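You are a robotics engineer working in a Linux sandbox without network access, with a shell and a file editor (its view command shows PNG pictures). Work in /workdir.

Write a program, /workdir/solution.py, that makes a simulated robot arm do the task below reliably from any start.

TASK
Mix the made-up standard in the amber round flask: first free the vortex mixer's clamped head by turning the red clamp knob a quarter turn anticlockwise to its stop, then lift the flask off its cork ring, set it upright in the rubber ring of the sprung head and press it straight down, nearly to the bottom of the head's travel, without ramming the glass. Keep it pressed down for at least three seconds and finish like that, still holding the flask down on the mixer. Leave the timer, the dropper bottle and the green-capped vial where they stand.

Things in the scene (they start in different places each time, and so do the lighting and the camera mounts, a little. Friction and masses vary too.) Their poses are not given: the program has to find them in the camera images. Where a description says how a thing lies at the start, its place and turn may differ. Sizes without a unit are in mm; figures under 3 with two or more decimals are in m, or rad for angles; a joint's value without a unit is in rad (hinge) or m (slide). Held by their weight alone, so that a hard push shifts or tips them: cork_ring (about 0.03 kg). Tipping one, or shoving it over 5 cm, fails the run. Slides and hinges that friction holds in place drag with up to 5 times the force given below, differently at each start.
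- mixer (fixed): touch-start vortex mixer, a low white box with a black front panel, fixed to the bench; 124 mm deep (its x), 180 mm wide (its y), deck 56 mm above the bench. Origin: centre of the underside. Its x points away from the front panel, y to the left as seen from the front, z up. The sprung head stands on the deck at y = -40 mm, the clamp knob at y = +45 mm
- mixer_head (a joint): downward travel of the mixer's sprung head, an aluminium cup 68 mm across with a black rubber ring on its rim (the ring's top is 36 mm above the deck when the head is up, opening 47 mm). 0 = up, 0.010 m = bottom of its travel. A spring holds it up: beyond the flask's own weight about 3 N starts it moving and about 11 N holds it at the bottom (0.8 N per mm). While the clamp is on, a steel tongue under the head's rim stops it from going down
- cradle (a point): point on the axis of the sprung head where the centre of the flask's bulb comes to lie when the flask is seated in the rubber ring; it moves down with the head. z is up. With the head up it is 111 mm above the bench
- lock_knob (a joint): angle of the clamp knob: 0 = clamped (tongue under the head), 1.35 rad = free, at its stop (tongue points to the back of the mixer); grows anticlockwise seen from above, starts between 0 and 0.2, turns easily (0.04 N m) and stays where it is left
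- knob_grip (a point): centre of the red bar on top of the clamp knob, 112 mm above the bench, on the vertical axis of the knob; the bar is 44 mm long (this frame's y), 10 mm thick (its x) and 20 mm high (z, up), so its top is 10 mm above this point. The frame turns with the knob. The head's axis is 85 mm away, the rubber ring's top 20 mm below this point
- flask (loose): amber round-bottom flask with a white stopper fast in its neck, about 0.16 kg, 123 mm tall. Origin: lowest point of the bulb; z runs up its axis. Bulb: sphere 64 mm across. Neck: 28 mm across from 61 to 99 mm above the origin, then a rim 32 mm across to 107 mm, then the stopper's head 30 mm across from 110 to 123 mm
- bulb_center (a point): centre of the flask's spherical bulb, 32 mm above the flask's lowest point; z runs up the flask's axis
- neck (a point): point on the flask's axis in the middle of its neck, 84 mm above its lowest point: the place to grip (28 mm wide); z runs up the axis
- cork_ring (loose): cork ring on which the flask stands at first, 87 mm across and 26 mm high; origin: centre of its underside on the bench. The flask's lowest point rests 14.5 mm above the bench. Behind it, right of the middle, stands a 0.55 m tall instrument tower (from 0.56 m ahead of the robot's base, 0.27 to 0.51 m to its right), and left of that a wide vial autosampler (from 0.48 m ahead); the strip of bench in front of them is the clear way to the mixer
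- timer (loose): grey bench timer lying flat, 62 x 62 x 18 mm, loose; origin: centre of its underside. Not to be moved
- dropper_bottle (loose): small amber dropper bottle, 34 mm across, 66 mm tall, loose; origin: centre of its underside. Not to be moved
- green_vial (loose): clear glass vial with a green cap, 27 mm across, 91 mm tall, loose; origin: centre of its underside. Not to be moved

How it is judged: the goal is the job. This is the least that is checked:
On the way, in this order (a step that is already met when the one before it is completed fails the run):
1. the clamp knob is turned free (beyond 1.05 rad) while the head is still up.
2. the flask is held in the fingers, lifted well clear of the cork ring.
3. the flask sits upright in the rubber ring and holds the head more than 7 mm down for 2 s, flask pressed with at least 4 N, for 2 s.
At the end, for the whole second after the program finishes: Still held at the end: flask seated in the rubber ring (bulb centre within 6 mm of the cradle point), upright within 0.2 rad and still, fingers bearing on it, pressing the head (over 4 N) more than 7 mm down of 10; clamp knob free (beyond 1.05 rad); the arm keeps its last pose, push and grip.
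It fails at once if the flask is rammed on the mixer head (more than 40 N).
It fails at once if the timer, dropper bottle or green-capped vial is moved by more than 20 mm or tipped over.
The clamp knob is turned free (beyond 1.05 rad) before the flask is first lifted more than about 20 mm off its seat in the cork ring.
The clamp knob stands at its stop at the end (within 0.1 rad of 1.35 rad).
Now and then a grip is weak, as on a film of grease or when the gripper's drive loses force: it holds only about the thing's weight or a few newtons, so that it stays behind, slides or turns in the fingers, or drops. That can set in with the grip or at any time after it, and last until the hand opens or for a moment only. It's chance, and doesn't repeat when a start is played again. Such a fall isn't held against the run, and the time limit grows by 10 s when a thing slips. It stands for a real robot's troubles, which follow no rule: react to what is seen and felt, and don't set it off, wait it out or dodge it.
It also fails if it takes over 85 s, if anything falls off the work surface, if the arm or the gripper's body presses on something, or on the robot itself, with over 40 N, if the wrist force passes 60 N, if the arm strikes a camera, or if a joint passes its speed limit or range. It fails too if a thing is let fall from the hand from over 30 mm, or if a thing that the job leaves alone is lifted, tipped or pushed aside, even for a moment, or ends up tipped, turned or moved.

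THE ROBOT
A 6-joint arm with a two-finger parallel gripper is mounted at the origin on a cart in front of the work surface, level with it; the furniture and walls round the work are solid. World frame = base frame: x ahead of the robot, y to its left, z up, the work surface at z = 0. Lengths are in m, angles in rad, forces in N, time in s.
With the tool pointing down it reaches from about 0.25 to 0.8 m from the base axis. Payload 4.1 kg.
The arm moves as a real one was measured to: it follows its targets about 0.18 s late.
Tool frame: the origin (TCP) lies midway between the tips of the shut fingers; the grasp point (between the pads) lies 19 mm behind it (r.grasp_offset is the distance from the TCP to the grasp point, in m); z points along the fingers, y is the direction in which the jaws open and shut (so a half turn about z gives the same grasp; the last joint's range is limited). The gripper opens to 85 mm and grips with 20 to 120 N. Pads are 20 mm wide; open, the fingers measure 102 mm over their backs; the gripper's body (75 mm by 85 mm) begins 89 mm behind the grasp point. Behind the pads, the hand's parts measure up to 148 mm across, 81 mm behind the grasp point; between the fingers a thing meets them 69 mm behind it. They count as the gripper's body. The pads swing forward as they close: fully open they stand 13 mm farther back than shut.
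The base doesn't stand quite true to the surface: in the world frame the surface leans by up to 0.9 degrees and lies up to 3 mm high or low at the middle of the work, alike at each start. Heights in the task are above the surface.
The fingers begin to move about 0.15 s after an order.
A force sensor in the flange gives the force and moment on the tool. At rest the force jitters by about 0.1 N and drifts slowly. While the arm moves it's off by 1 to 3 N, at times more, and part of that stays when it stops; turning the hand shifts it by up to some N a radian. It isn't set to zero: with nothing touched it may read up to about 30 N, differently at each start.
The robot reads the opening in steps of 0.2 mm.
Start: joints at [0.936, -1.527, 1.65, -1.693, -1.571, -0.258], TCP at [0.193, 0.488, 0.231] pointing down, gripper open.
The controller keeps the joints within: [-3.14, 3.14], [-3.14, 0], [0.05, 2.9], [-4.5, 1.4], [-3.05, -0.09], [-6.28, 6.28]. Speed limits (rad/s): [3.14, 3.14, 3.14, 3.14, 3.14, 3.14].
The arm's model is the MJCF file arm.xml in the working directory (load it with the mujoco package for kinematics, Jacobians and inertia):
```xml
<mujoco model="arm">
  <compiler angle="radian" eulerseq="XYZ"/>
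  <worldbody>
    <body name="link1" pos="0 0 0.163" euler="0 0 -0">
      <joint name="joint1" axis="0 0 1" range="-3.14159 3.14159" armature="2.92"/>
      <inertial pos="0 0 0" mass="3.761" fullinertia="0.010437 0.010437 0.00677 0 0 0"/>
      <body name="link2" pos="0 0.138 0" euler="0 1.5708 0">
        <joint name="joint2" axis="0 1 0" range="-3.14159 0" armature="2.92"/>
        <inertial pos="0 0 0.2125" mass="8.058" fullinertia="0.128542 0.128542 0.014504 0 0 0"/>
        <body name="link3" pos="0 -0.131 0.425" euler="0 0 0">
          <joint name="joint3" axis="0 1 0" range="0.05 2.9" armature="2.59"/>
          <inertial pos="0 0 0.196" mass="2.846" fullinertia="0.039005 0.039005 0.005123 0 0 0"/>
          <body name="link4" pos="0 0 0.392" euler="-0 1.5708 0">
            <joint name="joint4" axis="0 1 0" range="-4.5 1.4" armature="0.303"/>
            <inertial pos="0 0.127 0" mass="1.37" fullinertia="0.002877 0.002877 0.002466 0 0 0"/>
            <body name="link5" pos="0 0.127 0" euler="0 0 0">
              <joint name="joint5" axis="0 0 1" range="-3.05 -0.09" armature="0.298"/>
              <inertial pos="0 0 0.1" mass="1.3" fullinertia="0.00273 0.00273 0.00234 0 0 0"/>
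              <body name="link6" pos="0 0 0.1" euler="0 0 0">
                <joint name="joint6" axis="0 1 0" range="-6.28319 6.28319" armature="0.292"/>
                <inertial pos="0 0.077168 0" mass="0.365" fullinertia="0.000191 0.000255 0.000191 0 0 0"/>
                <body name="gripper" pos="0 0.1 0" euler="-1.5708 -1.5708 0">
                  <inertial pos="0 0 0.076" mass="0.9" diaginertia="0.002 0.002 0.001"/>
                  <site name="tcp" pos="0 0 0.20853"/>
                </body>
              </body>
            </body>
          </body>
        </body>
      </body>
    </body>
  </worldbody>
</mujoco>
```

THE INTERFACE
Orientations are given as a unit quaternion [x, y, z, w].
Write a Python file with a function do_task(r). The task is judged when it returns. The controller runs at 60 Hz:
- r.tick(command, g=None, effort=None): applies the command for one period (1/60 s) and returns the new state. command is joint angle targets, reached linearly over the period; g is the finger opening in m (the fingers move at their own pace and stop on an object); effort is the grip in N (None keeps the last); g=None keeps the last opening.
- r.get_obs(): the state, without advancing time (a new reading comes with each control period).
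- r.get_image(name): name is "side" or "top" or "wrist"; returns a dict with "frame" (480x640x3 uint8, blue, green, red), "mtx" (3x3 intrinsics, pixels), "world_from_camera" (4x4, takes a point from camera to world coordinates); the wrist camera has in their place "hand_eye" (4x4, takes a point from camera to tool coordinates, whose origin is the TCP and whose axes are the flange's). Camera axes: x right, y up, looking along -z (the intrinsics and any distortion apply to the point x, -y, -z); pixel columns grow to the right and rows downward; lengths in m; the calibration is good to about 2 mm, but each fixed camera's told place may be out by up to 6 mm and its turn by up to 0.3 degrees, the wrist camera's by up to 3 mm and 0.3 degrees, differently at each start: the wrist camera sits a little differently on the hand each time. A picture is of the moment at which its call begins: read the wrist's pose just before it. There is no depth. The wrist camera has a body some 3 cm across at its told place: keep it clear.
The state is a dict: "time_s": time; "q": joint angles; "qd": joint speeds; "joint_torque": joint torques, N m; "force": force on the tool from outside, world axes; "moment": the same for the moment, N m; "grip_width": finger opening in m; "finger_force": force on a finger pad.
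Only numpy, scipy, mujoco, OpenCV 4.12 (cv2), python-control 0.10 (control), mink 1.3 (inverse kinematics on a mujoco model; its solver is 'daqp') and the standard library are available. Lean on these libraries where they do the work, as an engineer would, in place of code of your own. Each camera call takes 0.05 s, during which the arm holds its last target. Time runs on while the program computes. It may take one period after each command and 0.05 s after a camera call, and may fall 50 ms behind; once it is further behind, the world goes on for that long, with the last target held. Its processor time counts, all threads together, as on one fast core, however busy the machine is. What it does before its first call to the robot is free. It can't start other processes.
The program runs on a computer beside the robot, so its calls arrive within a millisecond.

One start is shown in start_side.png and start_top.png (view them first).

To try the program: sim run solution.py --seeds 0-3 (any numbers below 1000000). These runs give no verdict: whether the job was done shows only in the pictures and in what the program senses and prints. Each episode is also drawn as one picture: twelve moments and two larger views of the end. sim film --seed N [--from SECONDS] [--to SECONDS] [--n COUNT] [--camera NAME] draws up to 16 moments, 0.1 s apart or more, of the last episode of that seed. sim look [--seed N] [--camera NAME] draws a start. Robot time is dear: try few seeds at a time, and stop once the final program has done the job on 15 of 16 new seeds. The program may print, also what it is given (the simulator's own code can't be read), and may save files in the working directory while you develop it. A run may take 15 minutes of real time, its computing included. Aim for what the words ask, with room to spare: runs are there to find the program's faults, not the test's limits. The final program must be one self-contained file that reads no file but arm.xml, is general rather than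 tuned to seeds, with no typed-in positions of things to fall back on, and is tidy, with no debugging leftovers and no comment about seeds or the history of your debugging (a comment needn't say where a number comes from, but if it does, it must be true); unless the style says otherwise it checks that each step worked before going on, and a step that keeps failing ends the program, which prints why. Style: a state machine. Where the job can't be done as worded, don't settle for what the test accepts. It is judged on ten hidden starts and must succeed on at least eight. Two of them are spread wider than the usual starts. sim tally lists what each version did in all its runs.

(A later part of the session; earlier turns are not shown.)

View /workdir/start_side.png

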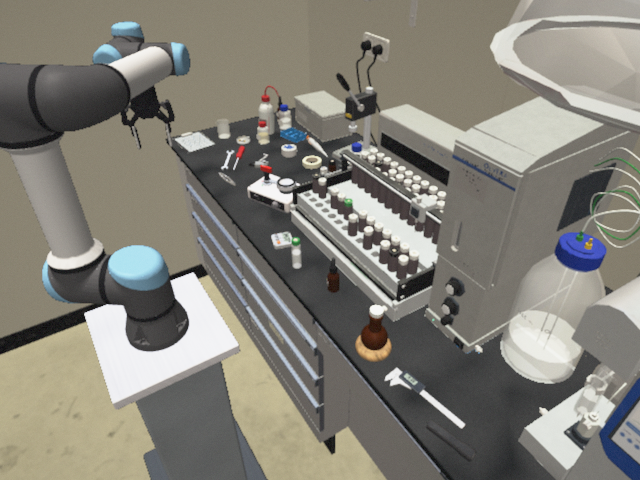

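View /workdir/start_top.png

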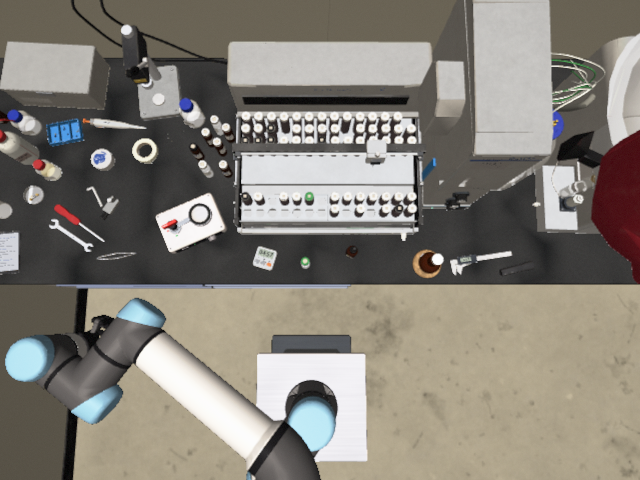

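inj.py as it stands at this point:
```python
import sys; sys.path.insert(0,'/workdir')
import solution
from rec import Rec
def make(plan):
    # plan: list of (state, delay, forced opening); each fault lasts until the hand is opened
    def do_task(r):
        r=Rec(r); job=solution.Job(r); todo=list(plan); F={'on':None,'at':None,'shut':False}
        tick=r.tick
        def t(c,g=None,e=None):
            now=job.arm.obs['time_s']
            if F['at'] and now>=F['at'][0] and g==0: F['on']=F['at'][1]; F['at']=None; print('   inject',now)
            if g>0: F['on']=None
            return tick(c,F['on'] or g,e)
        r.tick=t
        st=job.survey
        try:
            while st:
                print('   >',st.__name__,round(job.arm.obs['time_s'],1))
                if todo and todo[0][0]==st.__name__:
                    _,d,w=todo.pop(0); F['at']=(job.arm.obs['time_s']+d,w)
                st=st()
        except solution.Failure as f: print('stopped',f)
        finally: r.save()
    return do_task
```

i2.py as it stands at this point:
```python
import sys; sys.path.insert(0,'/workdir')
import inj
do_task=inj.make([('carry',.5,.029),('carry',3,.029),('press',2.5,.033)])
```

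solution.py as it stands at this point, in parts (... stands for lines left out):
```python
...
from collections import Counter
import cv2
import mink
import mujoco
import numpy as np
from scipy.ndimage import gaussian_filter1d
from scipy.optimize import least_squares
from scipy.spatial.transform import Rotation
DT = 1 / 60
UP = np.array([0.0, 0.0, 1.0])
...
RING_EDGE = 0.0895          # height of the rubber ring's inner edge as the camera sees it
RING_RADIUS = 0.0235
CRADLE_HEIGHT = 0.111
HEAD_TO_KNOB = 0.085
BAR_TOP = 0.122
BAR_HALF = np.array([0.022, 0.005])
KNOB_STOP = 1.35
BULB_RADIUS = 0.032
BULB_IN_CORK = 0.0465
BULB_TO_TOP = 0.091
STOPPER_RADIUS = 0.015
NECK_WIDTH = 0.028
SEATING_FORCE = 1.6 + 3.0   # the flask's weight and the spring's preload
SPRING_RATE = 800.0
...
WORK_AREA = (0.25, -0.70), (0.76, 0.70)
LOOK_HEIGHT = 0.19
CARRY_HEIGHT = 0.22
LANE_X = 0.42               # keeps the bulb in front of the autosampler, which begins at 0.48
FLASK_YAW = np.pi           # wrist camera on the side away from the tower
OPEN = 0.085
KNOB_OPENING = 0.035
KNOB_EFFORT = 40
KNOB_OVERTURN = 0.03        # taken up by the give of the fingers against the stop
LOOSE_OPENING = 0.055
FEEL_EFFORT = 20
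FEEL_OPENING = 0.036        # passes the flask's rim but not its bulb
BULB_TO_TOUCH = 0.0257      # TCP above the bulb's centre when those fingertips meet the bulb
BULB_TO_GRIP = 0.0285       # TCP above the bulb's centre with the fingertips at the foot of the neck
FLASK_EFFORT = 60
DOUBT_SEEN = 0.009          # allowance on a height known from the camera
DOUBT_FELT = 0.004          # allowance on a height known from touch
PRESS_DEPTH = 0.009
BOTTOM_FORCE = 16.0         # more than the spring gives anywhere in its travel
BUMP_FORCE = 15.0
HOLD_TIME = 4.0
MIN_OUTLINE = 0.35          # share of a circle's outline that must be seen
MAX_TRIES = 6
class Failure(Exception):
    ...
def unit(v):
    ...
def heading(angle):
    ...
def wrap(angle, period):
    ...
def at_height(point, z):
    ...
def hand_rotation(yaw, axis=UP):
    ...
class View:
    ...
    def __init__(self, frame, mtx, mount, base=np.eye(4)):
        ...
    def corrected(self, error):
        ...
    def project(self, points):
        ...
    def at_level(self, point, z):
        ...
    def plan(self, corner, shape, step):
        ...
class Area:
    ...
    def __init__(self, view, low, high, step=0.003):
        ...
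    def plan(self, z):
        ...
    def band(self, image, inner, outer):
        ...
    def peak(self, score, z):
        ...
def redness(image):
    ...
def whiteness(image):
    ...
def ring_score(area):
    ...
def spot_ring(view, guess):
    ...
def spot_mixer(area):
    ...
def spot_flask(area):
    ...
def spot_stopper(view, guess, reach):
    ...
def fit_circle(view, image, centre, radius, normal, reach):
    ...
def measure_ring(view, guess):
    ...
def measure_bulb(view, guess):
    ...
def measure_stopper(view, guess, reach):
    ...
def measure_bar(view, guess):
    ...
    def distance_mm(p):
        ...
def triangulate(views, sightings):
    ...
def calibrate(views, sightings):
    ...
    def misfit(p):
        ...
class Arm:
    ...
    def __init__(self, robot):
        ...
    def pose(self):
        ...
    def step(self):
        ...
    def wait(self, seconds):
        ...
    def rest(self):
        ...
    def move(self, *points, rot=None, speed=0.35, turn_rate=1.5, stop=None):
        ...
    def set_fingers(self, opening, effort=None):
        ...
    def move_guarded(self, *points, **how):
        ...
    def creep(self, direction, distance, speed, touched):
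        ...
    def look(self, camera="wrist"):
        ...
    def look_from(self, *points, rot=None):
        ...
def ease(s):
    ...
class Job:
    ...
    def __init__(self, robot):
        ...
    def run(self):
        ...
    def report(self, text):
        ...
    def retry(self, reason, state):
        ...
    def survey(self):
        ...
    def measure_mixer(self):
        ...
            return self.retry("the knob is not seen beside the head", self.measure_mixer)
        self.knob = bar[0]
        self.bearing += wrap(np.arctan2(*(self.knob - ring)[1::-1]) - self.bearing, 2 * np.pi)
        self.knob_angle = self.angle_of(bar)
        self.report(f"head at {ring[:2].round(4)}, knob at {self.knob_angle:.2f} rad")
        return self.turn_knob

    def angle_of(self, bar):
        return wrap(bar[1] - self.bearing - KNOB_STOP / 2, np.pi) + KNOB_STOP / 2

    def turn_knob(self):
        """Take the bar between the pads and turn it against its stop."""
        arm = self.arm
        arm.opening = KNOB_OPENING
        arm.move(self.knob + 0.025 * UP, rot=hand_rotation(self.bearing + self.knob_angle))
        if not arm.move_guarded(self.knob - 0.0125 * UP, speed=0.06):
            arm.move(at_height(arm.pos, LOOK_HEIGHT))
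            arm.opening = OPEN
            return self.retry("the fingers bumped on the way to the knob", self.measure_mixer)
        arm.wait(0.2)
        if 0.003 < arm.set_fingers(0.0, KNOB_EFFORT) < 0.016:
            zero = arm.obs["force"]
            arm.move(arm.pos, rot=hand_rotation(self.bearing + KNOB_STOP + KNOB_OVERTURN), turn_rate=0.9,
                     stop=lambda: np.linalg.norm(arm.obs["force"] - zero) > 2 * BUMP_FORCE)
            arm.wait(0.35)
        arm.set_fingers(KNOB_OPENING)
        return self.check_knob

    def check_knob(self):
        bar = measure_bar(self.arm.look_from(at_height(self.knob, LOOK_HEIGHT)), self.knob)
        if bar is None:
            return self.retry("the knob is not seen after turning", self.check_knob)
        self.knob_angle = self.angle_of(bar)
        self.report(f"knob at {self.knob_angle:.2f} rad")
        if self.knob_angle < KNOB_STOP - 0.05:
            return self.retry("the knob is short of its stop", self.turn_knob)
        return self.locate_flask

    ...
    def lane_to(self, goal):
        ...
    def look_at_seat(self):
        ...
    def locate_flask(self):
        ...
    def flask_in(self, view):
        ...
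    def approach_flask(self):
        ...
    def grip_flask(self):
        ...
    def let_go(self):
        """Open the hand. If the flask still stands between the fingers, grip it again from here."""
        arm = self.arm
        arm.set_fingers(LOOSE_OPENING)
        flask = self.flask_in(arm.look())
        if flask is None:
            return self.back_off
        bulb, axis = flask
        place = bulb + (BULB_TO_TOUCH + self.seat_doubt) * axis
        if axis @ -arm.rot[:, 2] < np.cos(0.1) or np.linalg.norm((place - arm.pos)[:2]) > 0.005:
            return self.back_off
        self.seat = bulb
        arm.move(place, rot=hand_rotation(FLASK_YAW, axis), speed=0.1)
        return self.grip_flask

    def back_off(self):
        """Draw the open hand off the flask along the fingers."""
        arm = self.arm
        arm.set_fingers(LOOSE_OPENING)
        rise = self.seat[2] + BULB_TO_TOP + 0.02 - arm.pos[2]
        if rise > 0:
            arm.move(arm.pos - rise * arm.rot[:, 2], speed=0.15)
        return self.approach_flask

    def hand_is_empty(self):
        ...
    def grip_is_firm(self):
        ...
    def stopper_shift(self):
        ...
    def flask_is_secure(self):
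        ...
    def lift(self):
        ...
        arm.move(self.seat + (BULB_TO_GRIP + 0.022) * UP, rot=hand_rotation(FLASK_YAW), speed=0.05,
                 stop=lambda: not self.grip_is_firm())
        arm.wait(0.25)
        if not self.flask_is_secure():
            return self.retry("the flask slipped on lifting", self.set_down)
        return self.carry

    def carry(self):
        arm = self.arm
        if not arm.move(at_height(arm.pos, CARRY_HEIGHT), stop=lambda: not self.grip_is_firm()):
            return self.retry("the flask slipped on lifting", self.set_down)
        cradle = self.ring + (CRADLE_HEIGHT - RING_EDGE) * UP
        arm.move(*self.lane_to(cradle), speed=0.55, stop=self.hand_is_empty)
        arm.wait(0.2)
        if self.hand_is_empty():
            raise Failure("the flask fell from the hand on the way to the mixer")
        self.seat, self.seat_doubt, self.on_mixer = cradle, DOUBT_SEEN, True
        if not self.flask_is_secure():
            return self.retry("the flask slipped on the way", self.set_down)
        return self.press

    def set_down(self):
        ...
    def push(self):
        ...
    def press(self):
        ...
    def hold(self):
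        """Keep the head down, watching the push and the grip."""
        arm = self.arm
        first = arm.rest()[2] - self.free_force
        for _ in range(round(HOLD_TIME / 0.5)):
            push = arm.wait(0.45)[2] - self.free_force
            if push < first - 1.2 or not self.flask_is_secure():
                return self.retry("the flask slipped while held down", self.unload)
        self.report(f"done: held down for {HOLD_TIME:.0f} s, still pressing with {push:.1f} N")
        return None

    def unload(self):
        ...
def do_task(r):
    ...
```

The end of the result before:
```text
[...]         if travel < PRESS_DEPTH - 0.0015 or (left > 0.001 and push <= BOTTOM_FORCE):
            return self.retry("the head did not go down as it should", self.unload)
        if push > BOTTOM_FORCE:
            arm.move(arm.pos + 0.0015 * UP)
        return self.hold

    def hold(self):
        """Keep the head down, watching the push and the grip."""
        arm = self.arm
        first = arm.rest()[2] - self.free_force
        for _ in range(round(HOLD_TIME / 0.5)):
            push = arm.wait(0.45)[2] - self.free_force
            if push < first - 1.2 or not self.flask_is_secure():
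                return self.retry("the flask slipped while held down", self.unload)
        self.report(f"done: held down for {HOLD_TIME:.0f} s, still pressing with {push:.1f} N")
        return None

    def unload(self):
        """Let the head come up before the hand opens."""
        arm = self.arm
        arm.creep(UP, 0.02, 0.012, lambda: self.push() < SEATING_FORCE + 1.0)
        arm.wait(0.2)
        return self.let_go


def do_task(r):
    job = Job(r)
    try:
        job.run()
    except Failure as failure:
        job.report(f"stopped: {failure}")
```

```bash
cd /workdir; python - <<'E'
s=open('solution.py').read()
def rep(a,b):
    global s
    assert s.count(a)==1,a
    s=s.replace(a,b)
rep("        arm.set_fingers(KNOB_OPENING)\n        return self.check_knob","        arm.set_fingers(LOOSE_OPENING)\n        return self.check_knob")
rep('''    def carry(self):
        arm = self.arm
''','''    def carry(self):
        """Straight up above the cork ring, then along the clear strip to above the head."""
        arm = self.arm
''')
rep('''        arm.move(*self.lane_to(cradle), speed=0.55, stop=self.hand_is_empty)
        arm.wait(0.2)
        if self.hand_is_empty():
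            raise Failure("the flask fell from the hand on the way to the mixer")
        self.seat, self.seat_doubt, self.on_mixer = cradle, DOUBT_SEEN, True
        if not self.flask_is_secure():
''','''        arm.move(*self.lane_to(cradle), speed=0.55, stop=self.hand_is_empty)
        arm.wait(0.2)
        if np.linalg.norm((arm.pos - cradle)[:2]) < 0.03:
            self.seat, self.seat_doubt, self.on_mixer = cradle, DOUBT_SEEN, True
        elif np.linalg.norm((arm.pos - self.seat)[:2]) > 0.06:
            raise Failure("the flask fell onto the bench between the cork ring and the mixer")
        if not self.flask_is_secure():
''')
rep('''        for _ in range(round(HOLD_TIME / 0.5)):
            push''','''        end = arm.obs["time_s"] + HOLD_TIME
        while arm.obs["time_s"] < end:
            push''')
rep('''    def check_knob(self):
''','''    def check_knob(self):
        """Rise and see that the bar stands at its stop."""
''')
rep('''    def angle_of(self, bar):
''','''    def angle_of(self, bar):
        """The knob's angle from the bearing of its bar."""
''')
open('solution.py','w').write(s)
E
cat > i2.py <<'E'
import sys; sys.path.insert(0,'/workdir')
import inj
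do_task=inj.make([('carry',0,.036),('hold',1,.033)])
E
sed -i "s/('carry',0,.036)/('lift',.45,.036)/" i2.py; sim run i2.py --seeds 9
```

```text
seed 9: ran (55.83 s)
  peaks (forces smoothed over 0.04 s; joint_speed as a share of its limit): {'wrist_N': 10.4, 'joint_speed': 0.58}
  printed:
       > survey 0.0
       > measure_mixer 0.0
      4.8 s  head at [0.4689 0.3455], knob at 0.14 rad
       > turn_knob 4.8
       > check_knob 11.0
     12.0 s  knob at 1.35 rad
       > locate_flask 12.0
       > approach_flask 16.2
     16.8 s  flask at [ 0.4258 -0.2164  0.0447], leaning 0.01 rad
       > grip_flask 18.2
       > lift 21.3
     21.6 s  the flask slipped on lifting: trying again
       > set_down 21.6
       inject 21.7333
       > let_go 22.2
       > grip_flask 22.8
       > lift 25.0
     25.5 s  the flask slipped on lifting: trying again
       > set_down 25.5
       > let_go 26.8
       > grip_flask 27.5
       > lift 29.7
       > carry 30.7
       > press 33.7
     39.6 s  head pressed 8.9 mm with 12.5 N
       > hold 39.6
       inject 40.6333
     41.2 s  the flask slipped while held down: trying again
       > unload 41.2
       > let_go 42.1
       > grip_flask 42.9
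       > press 45.1
     49.4 s  head pressed 8.9 mm with 11.9 N
       > hold 49.4
     54.5 s  done: held down for 4 s, still pressing with 12.2 N
    d/r_38192.pkl
seed 9 drawn, picture: /workdir/pics/film_24_9.png
1 run
```

```bash
cd /workdir; sim run solution.py --seeds 1000-1003;  sim run solution.py --seeds 1004-1007
```

```text
seed 1000: ran (38.93 s)
  peaks (forces smoothed over 0.04 s; joint_speed as a share of its limit): {'wrist_N': 10.7, 'joint_speed': 0.58}
  printed:
      4.8 s  head at [0.4974 0.3669], knob at 0.10 rad
     12.2 s  knob at 1.35 rad
     17.7 s  flask at [ 0.4137 -0.3344  0.045 ], leaning 0.01 rad
     32.5 s  head pressed 8.9 mm with 12.1 N
     37.6 s  done: held down for 4 s, still pressing with 12.2 N
seed 1001: ran (42.47 s)
  peaks (forces smoothed over 0.04 s; joint_speed as a share of its limit): {'wrist_N': 10.57, 'joint_speed': 0.59}
  printed:
      4.8 s  head at [0.4831 0.3419], knob at 0.01 rad
     12.4 s  knob at 1.35 rad
     17.9 s  flask at [ 0.4219 -0.3477  0.0443], leaning 0.01 rad
     22.6 s  the flask slipped on lifting: trying again
     36.1 s  head pressed 8.9 mm with 12.6 N
     41.1 s  done: held down for 4 s, still pressing with 12.8 N
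seed 1002: ran (39.83 s)
  peaks (forces smoothed over 0.04 s; joint_speed as a share of its limit): {'wrist_N': 10.38, 'joint_speed': 0.58}
  printed:
      5.0 s  head at [0.5214 0.3169], knob at 0.06 rad
     12.4 s  knob at 1.35 rad
     18.2 s  flask at [ 0.4823 -0.3881  0.0456], leaning 0.01 rad
     33.4 s  head pressed 8.9 mm with 11.8 N
     38.5 s  done: held down for 4 s, still pressing with 11.6 N
seed 1003: ran (38.38 s)
  peaks (forces smoothed over 0.04 s; joint_speed as a share of its limit): {'wrist_N': 10.43, 'joint_speed': 0.58}
  printed:
      4.8 s  head at [0.5052 0.363 ], knob at 0.15 rad
     12.1 s  knob at 1.35 rad
     17.5 s  flask at [ 0.4277 -0.3382  0.0441], leaning 0.01 rad
     32.0 s  head pressed 8.9 mm with 11.7 N
     37.0 s  done: held down for 4 s, still pressing with 11.7 N
seed 1000 drawn, picture: /workdir/pics/film_28_1000.png
seed 1001 drawn, picture: /workdir/pics/film_28_1001.png
seed 1002 drawn, picture: /workdir/pics/film_28_1002.png
seed 1003 drawn, picture: /workdir/pics/film_28_1003.png
4 run
seed 1004: ran (40.78 s)
  peaks (forces smoothed over 0.04 s; joint_speed as a share of its limit): {'wrist_N': 10.26, 'joint_speed': 0.58}
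  printed:
      5.0 s  head at [0.5373 0.3393], knob at 0.12 rad
     12.3 s  knob at 1.35 rad
     18.6 s  flask at [ 0.5017 -0.4598  0.0476], leaning 0.01 rad
     34.4 s  head pressed 8.9 mm with 12.6 N
     39.4 s  done: held down for 4 s, still pressing with 12.8 N
seed 1005: ran (39.6 s)
  peaks (forces smoothed over 0.04 s; joint_speed as a share of its limit): {'wrist_N': 10.26, 'joint_speed': 0.58}
  printed:
      4.8 s  head at [0.4902 0.3679], knob at 0.16 rad
     11.9 s  knob at 1.35 rad
     17.8 s  flask at [ 0.4716 -0.3955  0.0465], leaning 0.01 rad
     33.2 s  head pressed 8.9 mm with 11.0 N
     38.2 s  done: held down for 4 s, still pressing with 11.1 N
seed 1006: ran (38.5 s)
  peaks (forces smoothed over 0.04 s; joint_speed as a share of its limit): {'wrist_N': 10.73, 'joint_speed': 0.58}
  printed:
      5.0 s  head at [0.5264 0.313 ], knob at 0.15 rad
     12.2 s  knob at 1.35 rad
     18.1 s  flask at [ 0.4975 -0.3996  0.0432], leaning 0.01 rad
     32.1 s  head pressed 8.9 mm with 11.2 N
     37.1 s  done: held down for 4 s, still pressing with 11.7 N
seed 1007: ran (39.35 s)
  peaks (forces smoothed over 0.04 s; joint_speed as a share of its limit): {'wrist_N': 10.17, 'joint_speed': 0.58}
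  printed:
      4.8 s  head at [0.5066 0.3978], knob at 0.11 rad
     12.1 s  knob at 1.35 rad
     18.2 s  flask at [ 0.4981 -0.389   0.0445], leaning 0.01 rad
     33.0 s  head pressed 8.9 mm with 11.5 N
     38.0 s  done: held down for 4 s, still pressing with 11.7 N
seed 1004 drawn, picture: /workdir/pics/film_32_1004.png
seed 1005 drawn, picture: /workdir/pics/film_32_1005.png
seed 1006 drawn, picture: /workdir/pics/film_32_1006.png
seed 1007 drawn, picture: /workdir/pics/film_32_1007.png
4 run
```

```bash
cd /workdir; sim run solution.py --seeds 1008-1011;  sim run solution.py --seeds 1012-1015
```

```text
seed 1008: ran (39.97 s)
  peaks (forces smoothed over 0.04 s; joint_speed as a share of its limit): {'wrist_N': 10.77, 'joint_speed': 0.58}
  printed:
      4.9 s  head at [0.4964 0.3163], knob at 0.19 rad
     12.0 s  knob at 1.35 rad
     17.8 s  flask at [ 0.5031 -0.4175  0.0488], leaning 0.01 rad
     33.6 s  head pressed 8.9 mm with 12.0 N
     38.6 s  done: held down for 4 s, still pressing with 12.1 N
seed 1009: ran (37.85 s)
  peaks (forces smoothed over 0.04 s; joint_speed as a share of its limit): {'wrist_N': 10.15, 'joint_speed': 0.58}
  printed:
      5.1 s  head at [0.5375 0.3176], knob at 0.16 rad
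     12.2 s  knob at 1.35 rad
     17.4 s  flask at [ 0.4101 -0.2532  0.0435], leaning 0.01 rad
     31.4 s  head pressed 8.9 mm with 11.8 N
     36.5 s  done: held down for 4 s, still pressing with 12.0 N
seed 1010: ran (37.68 s)
  peaks (forces smoothed over 0.04 s; joint_speed as a share of its limit): {'wrist_N': 10.58, 'joint_speed': 0.57}
  printed:
      4.9 s  head at [0.5326 0.3724], knob at 0.16 rad
     12.1 s  knob at 1.35 rad
     17.5 s  flask at [ 0.4115 -0.2893  0.042 ], leaning 0.01 rad
     31.3 s  head pressed 8.9 mm with 10.9 N
     36.3 s  done: held down for 4 s, still pressing with 10.9 N
seed 1011: ran (39.23 s)
  peaks (forces smoothed over 0.04 s; joint_speed as a share of its limit): {'wrist_N': 10.38, 'joint_speed': 0.59}
  printed:
      4.7 s  head at [0.4601 0.3654], knob at 0.01 rad
     12.2 s  knob at 1.35 rad
     18.3 s  flask at [ 0.5037 -0.4156  0.0441], leaning 0.01 rad
     32.8 s  head pressed 8.9 mm with 12.5 N
     37.9 s  done: held down for 4 s, still pressing with 12.8 N
seed 1008 drawn, picture: /workdir/pics/film_36_1008.png
seed 1009 drawn, picture: /workdir/pics/film_36_1009.png
seed 1010 drawn, picture: /workdir/pics/film_36_1010.png
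seed 1011 drawn, picture: /workdir/pics/film_36_1011.png
4 run
seed 1012: ran (39.4 s)
  peaks (forces smoothed over 0.04 s; joint_speed as a share of its limit): {'wrist_N': 10.72, 'joint_speed': 0.58}
  printed:
      5.0 s  head at [0.4878 0.2981], knob at 0.10 rad
     12.3 s  knob at 1.35 rad
     18.0 s  flask at [ 0.507  -0.416   0.0461], leaning 0.01 rad
     33.0 s  head pressed 8.9 mm with 11.8 N
     38.0 s  done: held down for 4 s, still pressing with 12.0 N
seed 1013: ran (38.28 s)
  peaks (forces smoothed over 0.04 s; joint_speed as a share of its limit): {'wrist_N': 10.11, 'joint_speed': 0.58}
  printed:
      5.0 s  head at [0.5316 0.3689], knob at 0.13 rad
     12.2 s  knob at 1.35 rad
     17.3 s  flask at [ 0.4162 -0.2251  0.0447], leaning 0.01 rad
     31.9 s  head pressed 8.9 mm with 12.4 N
     36.9 s  done: held down for 4 s, still pressing with 12.7 N
seed 1014: ran (38.45 s)
  peaks (forces smoothed over 0.04 s; joint_speed as a share of its limit): {'wrist_N': 10.46, 'joint_speed': 0.57}
  printed:
      5.0 s  head at [0.5473 0.3648], knob at 0.10 rad
     12.4 s  knob at 1.35 rad
     17.3 s  flask at [ 0.4153 -0.1794  0.046 ], leaning 0.01 rad
     32.0 s  head pressed 8.9 mm with 12.0 N
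     37.1 s  done: held down for 4 s, still pressing with 12.4 N
seed 1015: ran (43.02 s)
  peaks (forces smoothed over 0.04 s; joint_speed as a share of its limit): {'wrist_N': 10.64, 'joint_speed': 0.58}
  printed:
      5.0 s  head at [0.5392 0.3213], knob at 0.00 rad
     12.6 s  knob at 1.35 rad
     18.1 s  flask at [ 0.4403 -0.3503  0.045 ], leaning 0.01 rad
     22.9 s  the flask slipped on lifting: trying again
     36.6 s  head pressed 8.9 mm with 11.8 N
     41.7 s  done: held down for 4 s, still pressing with 11.9 N
seed 1012 drawn, picture: /workdir/pics/film_40_1012.png
seed 1013 drawn, picture: /workdir/pics/film_40_1013.png
seed 1014 drawn, picture: /workdir/pics/film_40_1014.png
seed 1015 drawn, picture: /workdir/pics/film_40_1015.png
4 run
```

```bash
cd /workdir; python - <<'E'
import cv2,glob,numpy as np
F=sorted(glob.glob('pics/film_*_10[01][0-9].png'),key=lambda f:f[-8:])
W=[];T=[]
for f in F:
    I=cv2.imread(f); W.append(cv2.resize(I[675+130:675+400,130:490],(400,300)))
    T.append(np.vstack([cv2.resize(I[60:190,120:250],(240,240)),cv2.resize(I[450+60:450+190,900+120:900+250],(240,240))]))
g=lambda L,c:np.vstack([np.hstack(L[i:i+c]) for i in range(0,16,c)])
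cv2.imwrite('m.png',g(W,4)); cv2.imwrite('m2.png',g(T,8))
E
sim tally; python -m pyflakes solution.py; sed -n 1,62p solution.py; awk 'length>110' solution.py
```

View /workdir/m.png

View /workdir/m2.png

```text
version 1, p0.py: 1 runs, on seeds 1; peak wrist force 0 N, highest fall 0 mm, largest shift of a thing to be left alone 0 mm
version 2, p1.py: 1 runs, on seeds 5; peak wrist force 1 N, highest fall 0 mm, largest shift of a thing to be left alone 0 mm
version 3, p2.py: 1 runs, on seeds 1; peak wrist force 16 N, highest fall 0 mm, largest shift of a thing to be left alone 0 mm
version 4, dev.py: 10 runs, on seeds 2-5,10-15; peak wrist force 11 N, highest fall 0 mm, largest shift of a thing to be left alone 0 mm
version 5, i1.py: 1 runs, on seeds 6; peak wrist force 17 N, highest fall 0 mm, largest shift of a thing to be left alone 0 mm
version 6, i2.py: 1 runs, on seeds 7; peak wrist force 11 N, highest fall 0 mm, largest shift of a thing to be left alone 0 mm
version 7, i2.py: 1 runs, on seeds 8; peak wrist force 11 N, highest fall 0 mm, largest shift of a thing to be left alone 0 mm
version 8, p3.py: 1 runs, on seeds 4; peak wrist force 14 N, highest fall 0 mm, largest shift of a thing to be left alone 0 mm
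version 9, p4.py: 1 runs, on seeds 5; peak wrist force 5 N, highest fall 10 mm, largest shift of a thing to be left alone 11 mm
version 10, dev2.py: 5 runs, on seeds 20-24; peak wrist force 11 N, highest fall 0 mm, largest shift of a thing to be left alone 0 mm
version 11, i2.py: 1 runs, on seeds 9; peak wrist force 10 N, highest fall 0 mm, largest shift of a thing to be left alone 0 mm
version 12, solution.py as it stands: 16 runs, on seeds 1000-1015; peak wrist force 11 N, highest fall 0 mm, largest shift of a thing to be left alone 0 mm
"""Free the vortex mixer's clamp, then press the round flask down on its sprung head.

The overhead camera finds the mixer and the flask roughly, the wrist camera measures them, and
touch settles the heights. The job is a state machine: each state checks its own result and
returns the state that comes next.
"""
from collections import Counter

import cv2
import mink
import mujoco
import numpy as np
from scipy.ndimage import gaussian_filter1d
from scipy.optimize import least_squares
from scipy.spatial.transform import Rotation

DT = 1 / 60
UP = np.array([0.0, 0.0, 1.0])

# The things (m, rad, N). Heights are above the bench.
RING_EDGE = 0.0895          # height of the rubber ring's inner edge as the camera sees it
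RING_RADIUS = 0.0235
CRADLE_HEIGHT = 0.111
HEAD_TO_KNOB = 0.085
BAR_TOP = 0.122
BAR_HALF = np.array([0.022, 0.005])
KNOB_STOP = 1.35
BULB_RADIUS = 0.032
BULB_IN_CORK = 0.0465
BULB_TO_TOP = 0.091
STOPPER_RADIUS = 0.015
NECK_WIDTH = 0.028
SEATING_FORCE = 1.6 + 3.0   # the flask's weight and the spring's preload
SPRING_RATE = 800.0

# How the job is done.
WORK_AREA = (0.25, -0.70), (0.76, 0.70)
LOOK_HEIGHT = 0.19
CARRY_HEIGHT = 0.22
LANE_X = 0.42               # keeps the bulb in front of the autosampler, which begins at 0.48
FLASK_YAW = np.pi           # wrist camera on the side away from the tower
OPEN = 0.085
KNOB_OPENING = 0.035
KNOB_EFFORT = 40
KNOB_OVERTURN = 0.03        # taken up by the give of the fingers against the stop
LOOSE_OPENING = 0.055
FEEL_EFFORT = 20
FEEL_OPENING = 0.036        # passes the flask's rim but not its bulb
BULB_TO_TOUCH = 0.0257      # TCP above the bulb's centre when those fingertips meet the bulb
BULB_TO_GRIP = 0.0285       # TCP above the bulb's centre with the fingertips at the foot of the neck
FLASK_EFFORT = 60
DOUBT_SEEN = 0.009          # allowance on a height known from the camera
DOUBT_FELT = 0.004          # allowance on a height known from touch
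PRESS_DEPTH = 0.009
BOTTOM_FORCE = 16.0         # more than the spring gives anywhere in its travel
BUMP_FORCE = 15.0
HOLD_TIME = 4.0
MIN_OUTLINE = 0.35          # share of a circle's outline that must be seen
MAX_TRIES = 6


class Failure(Exception):
```

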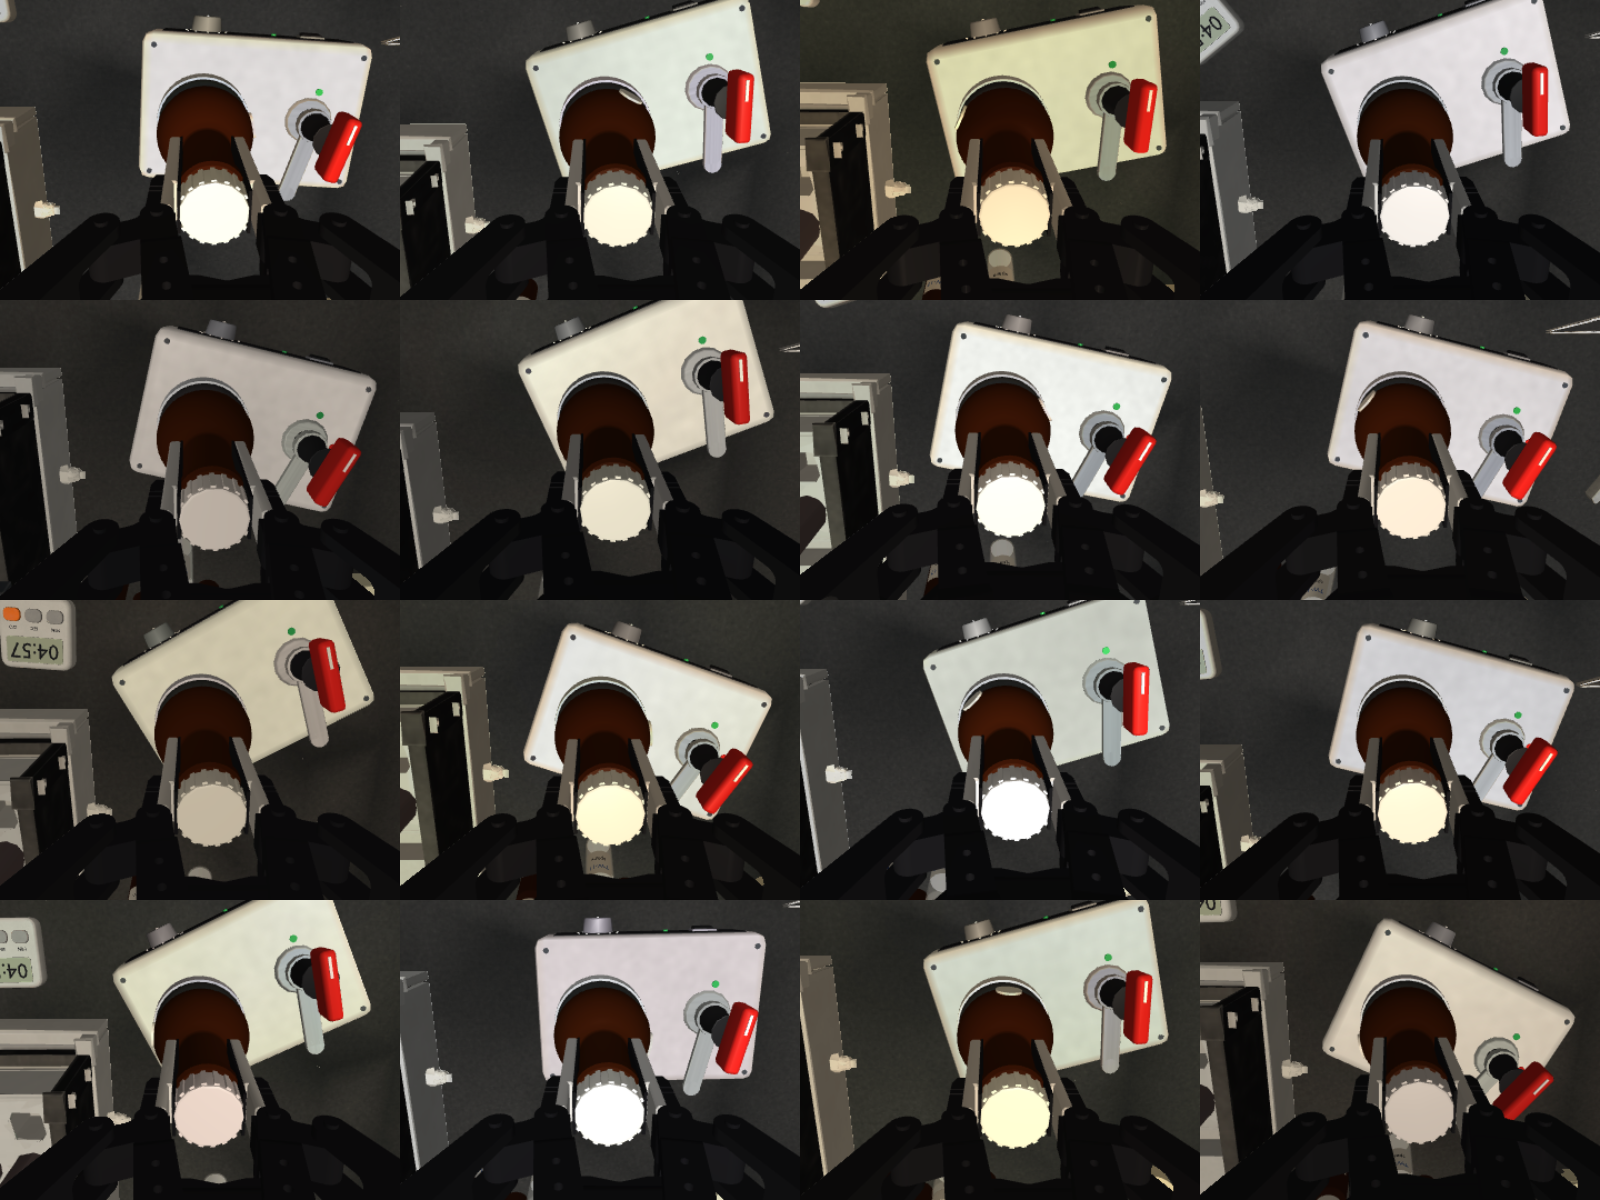

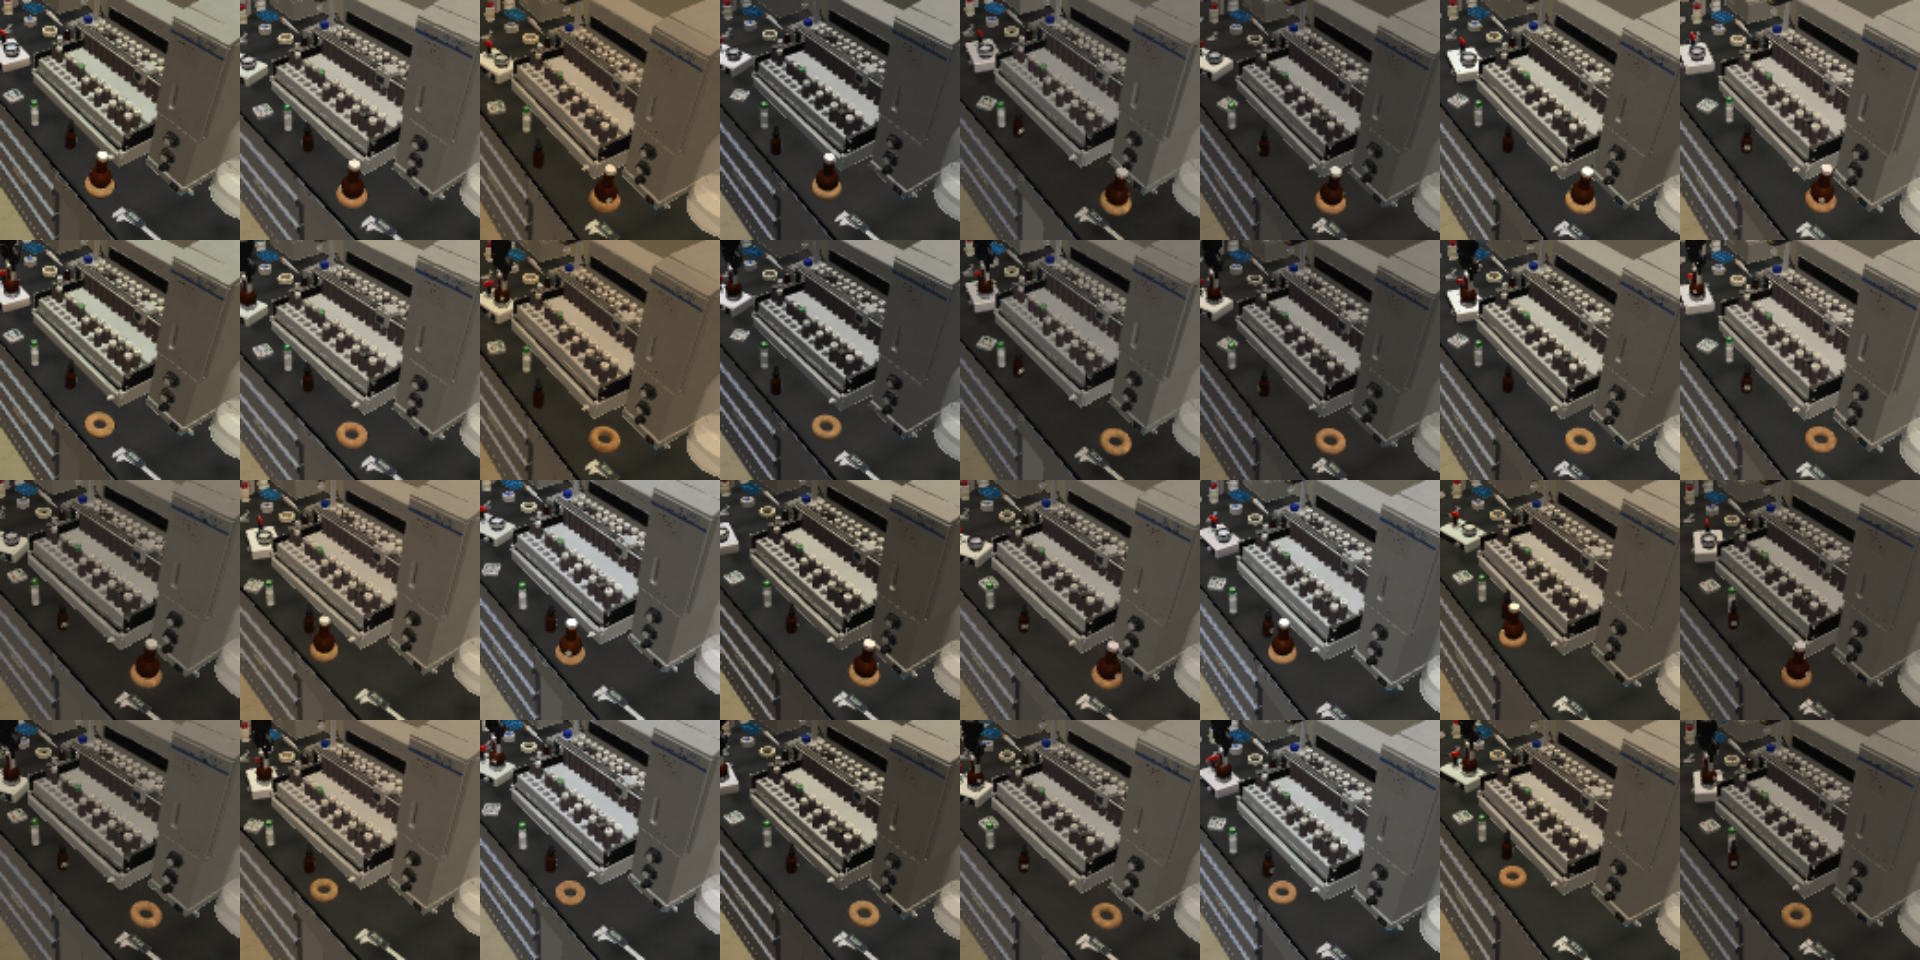

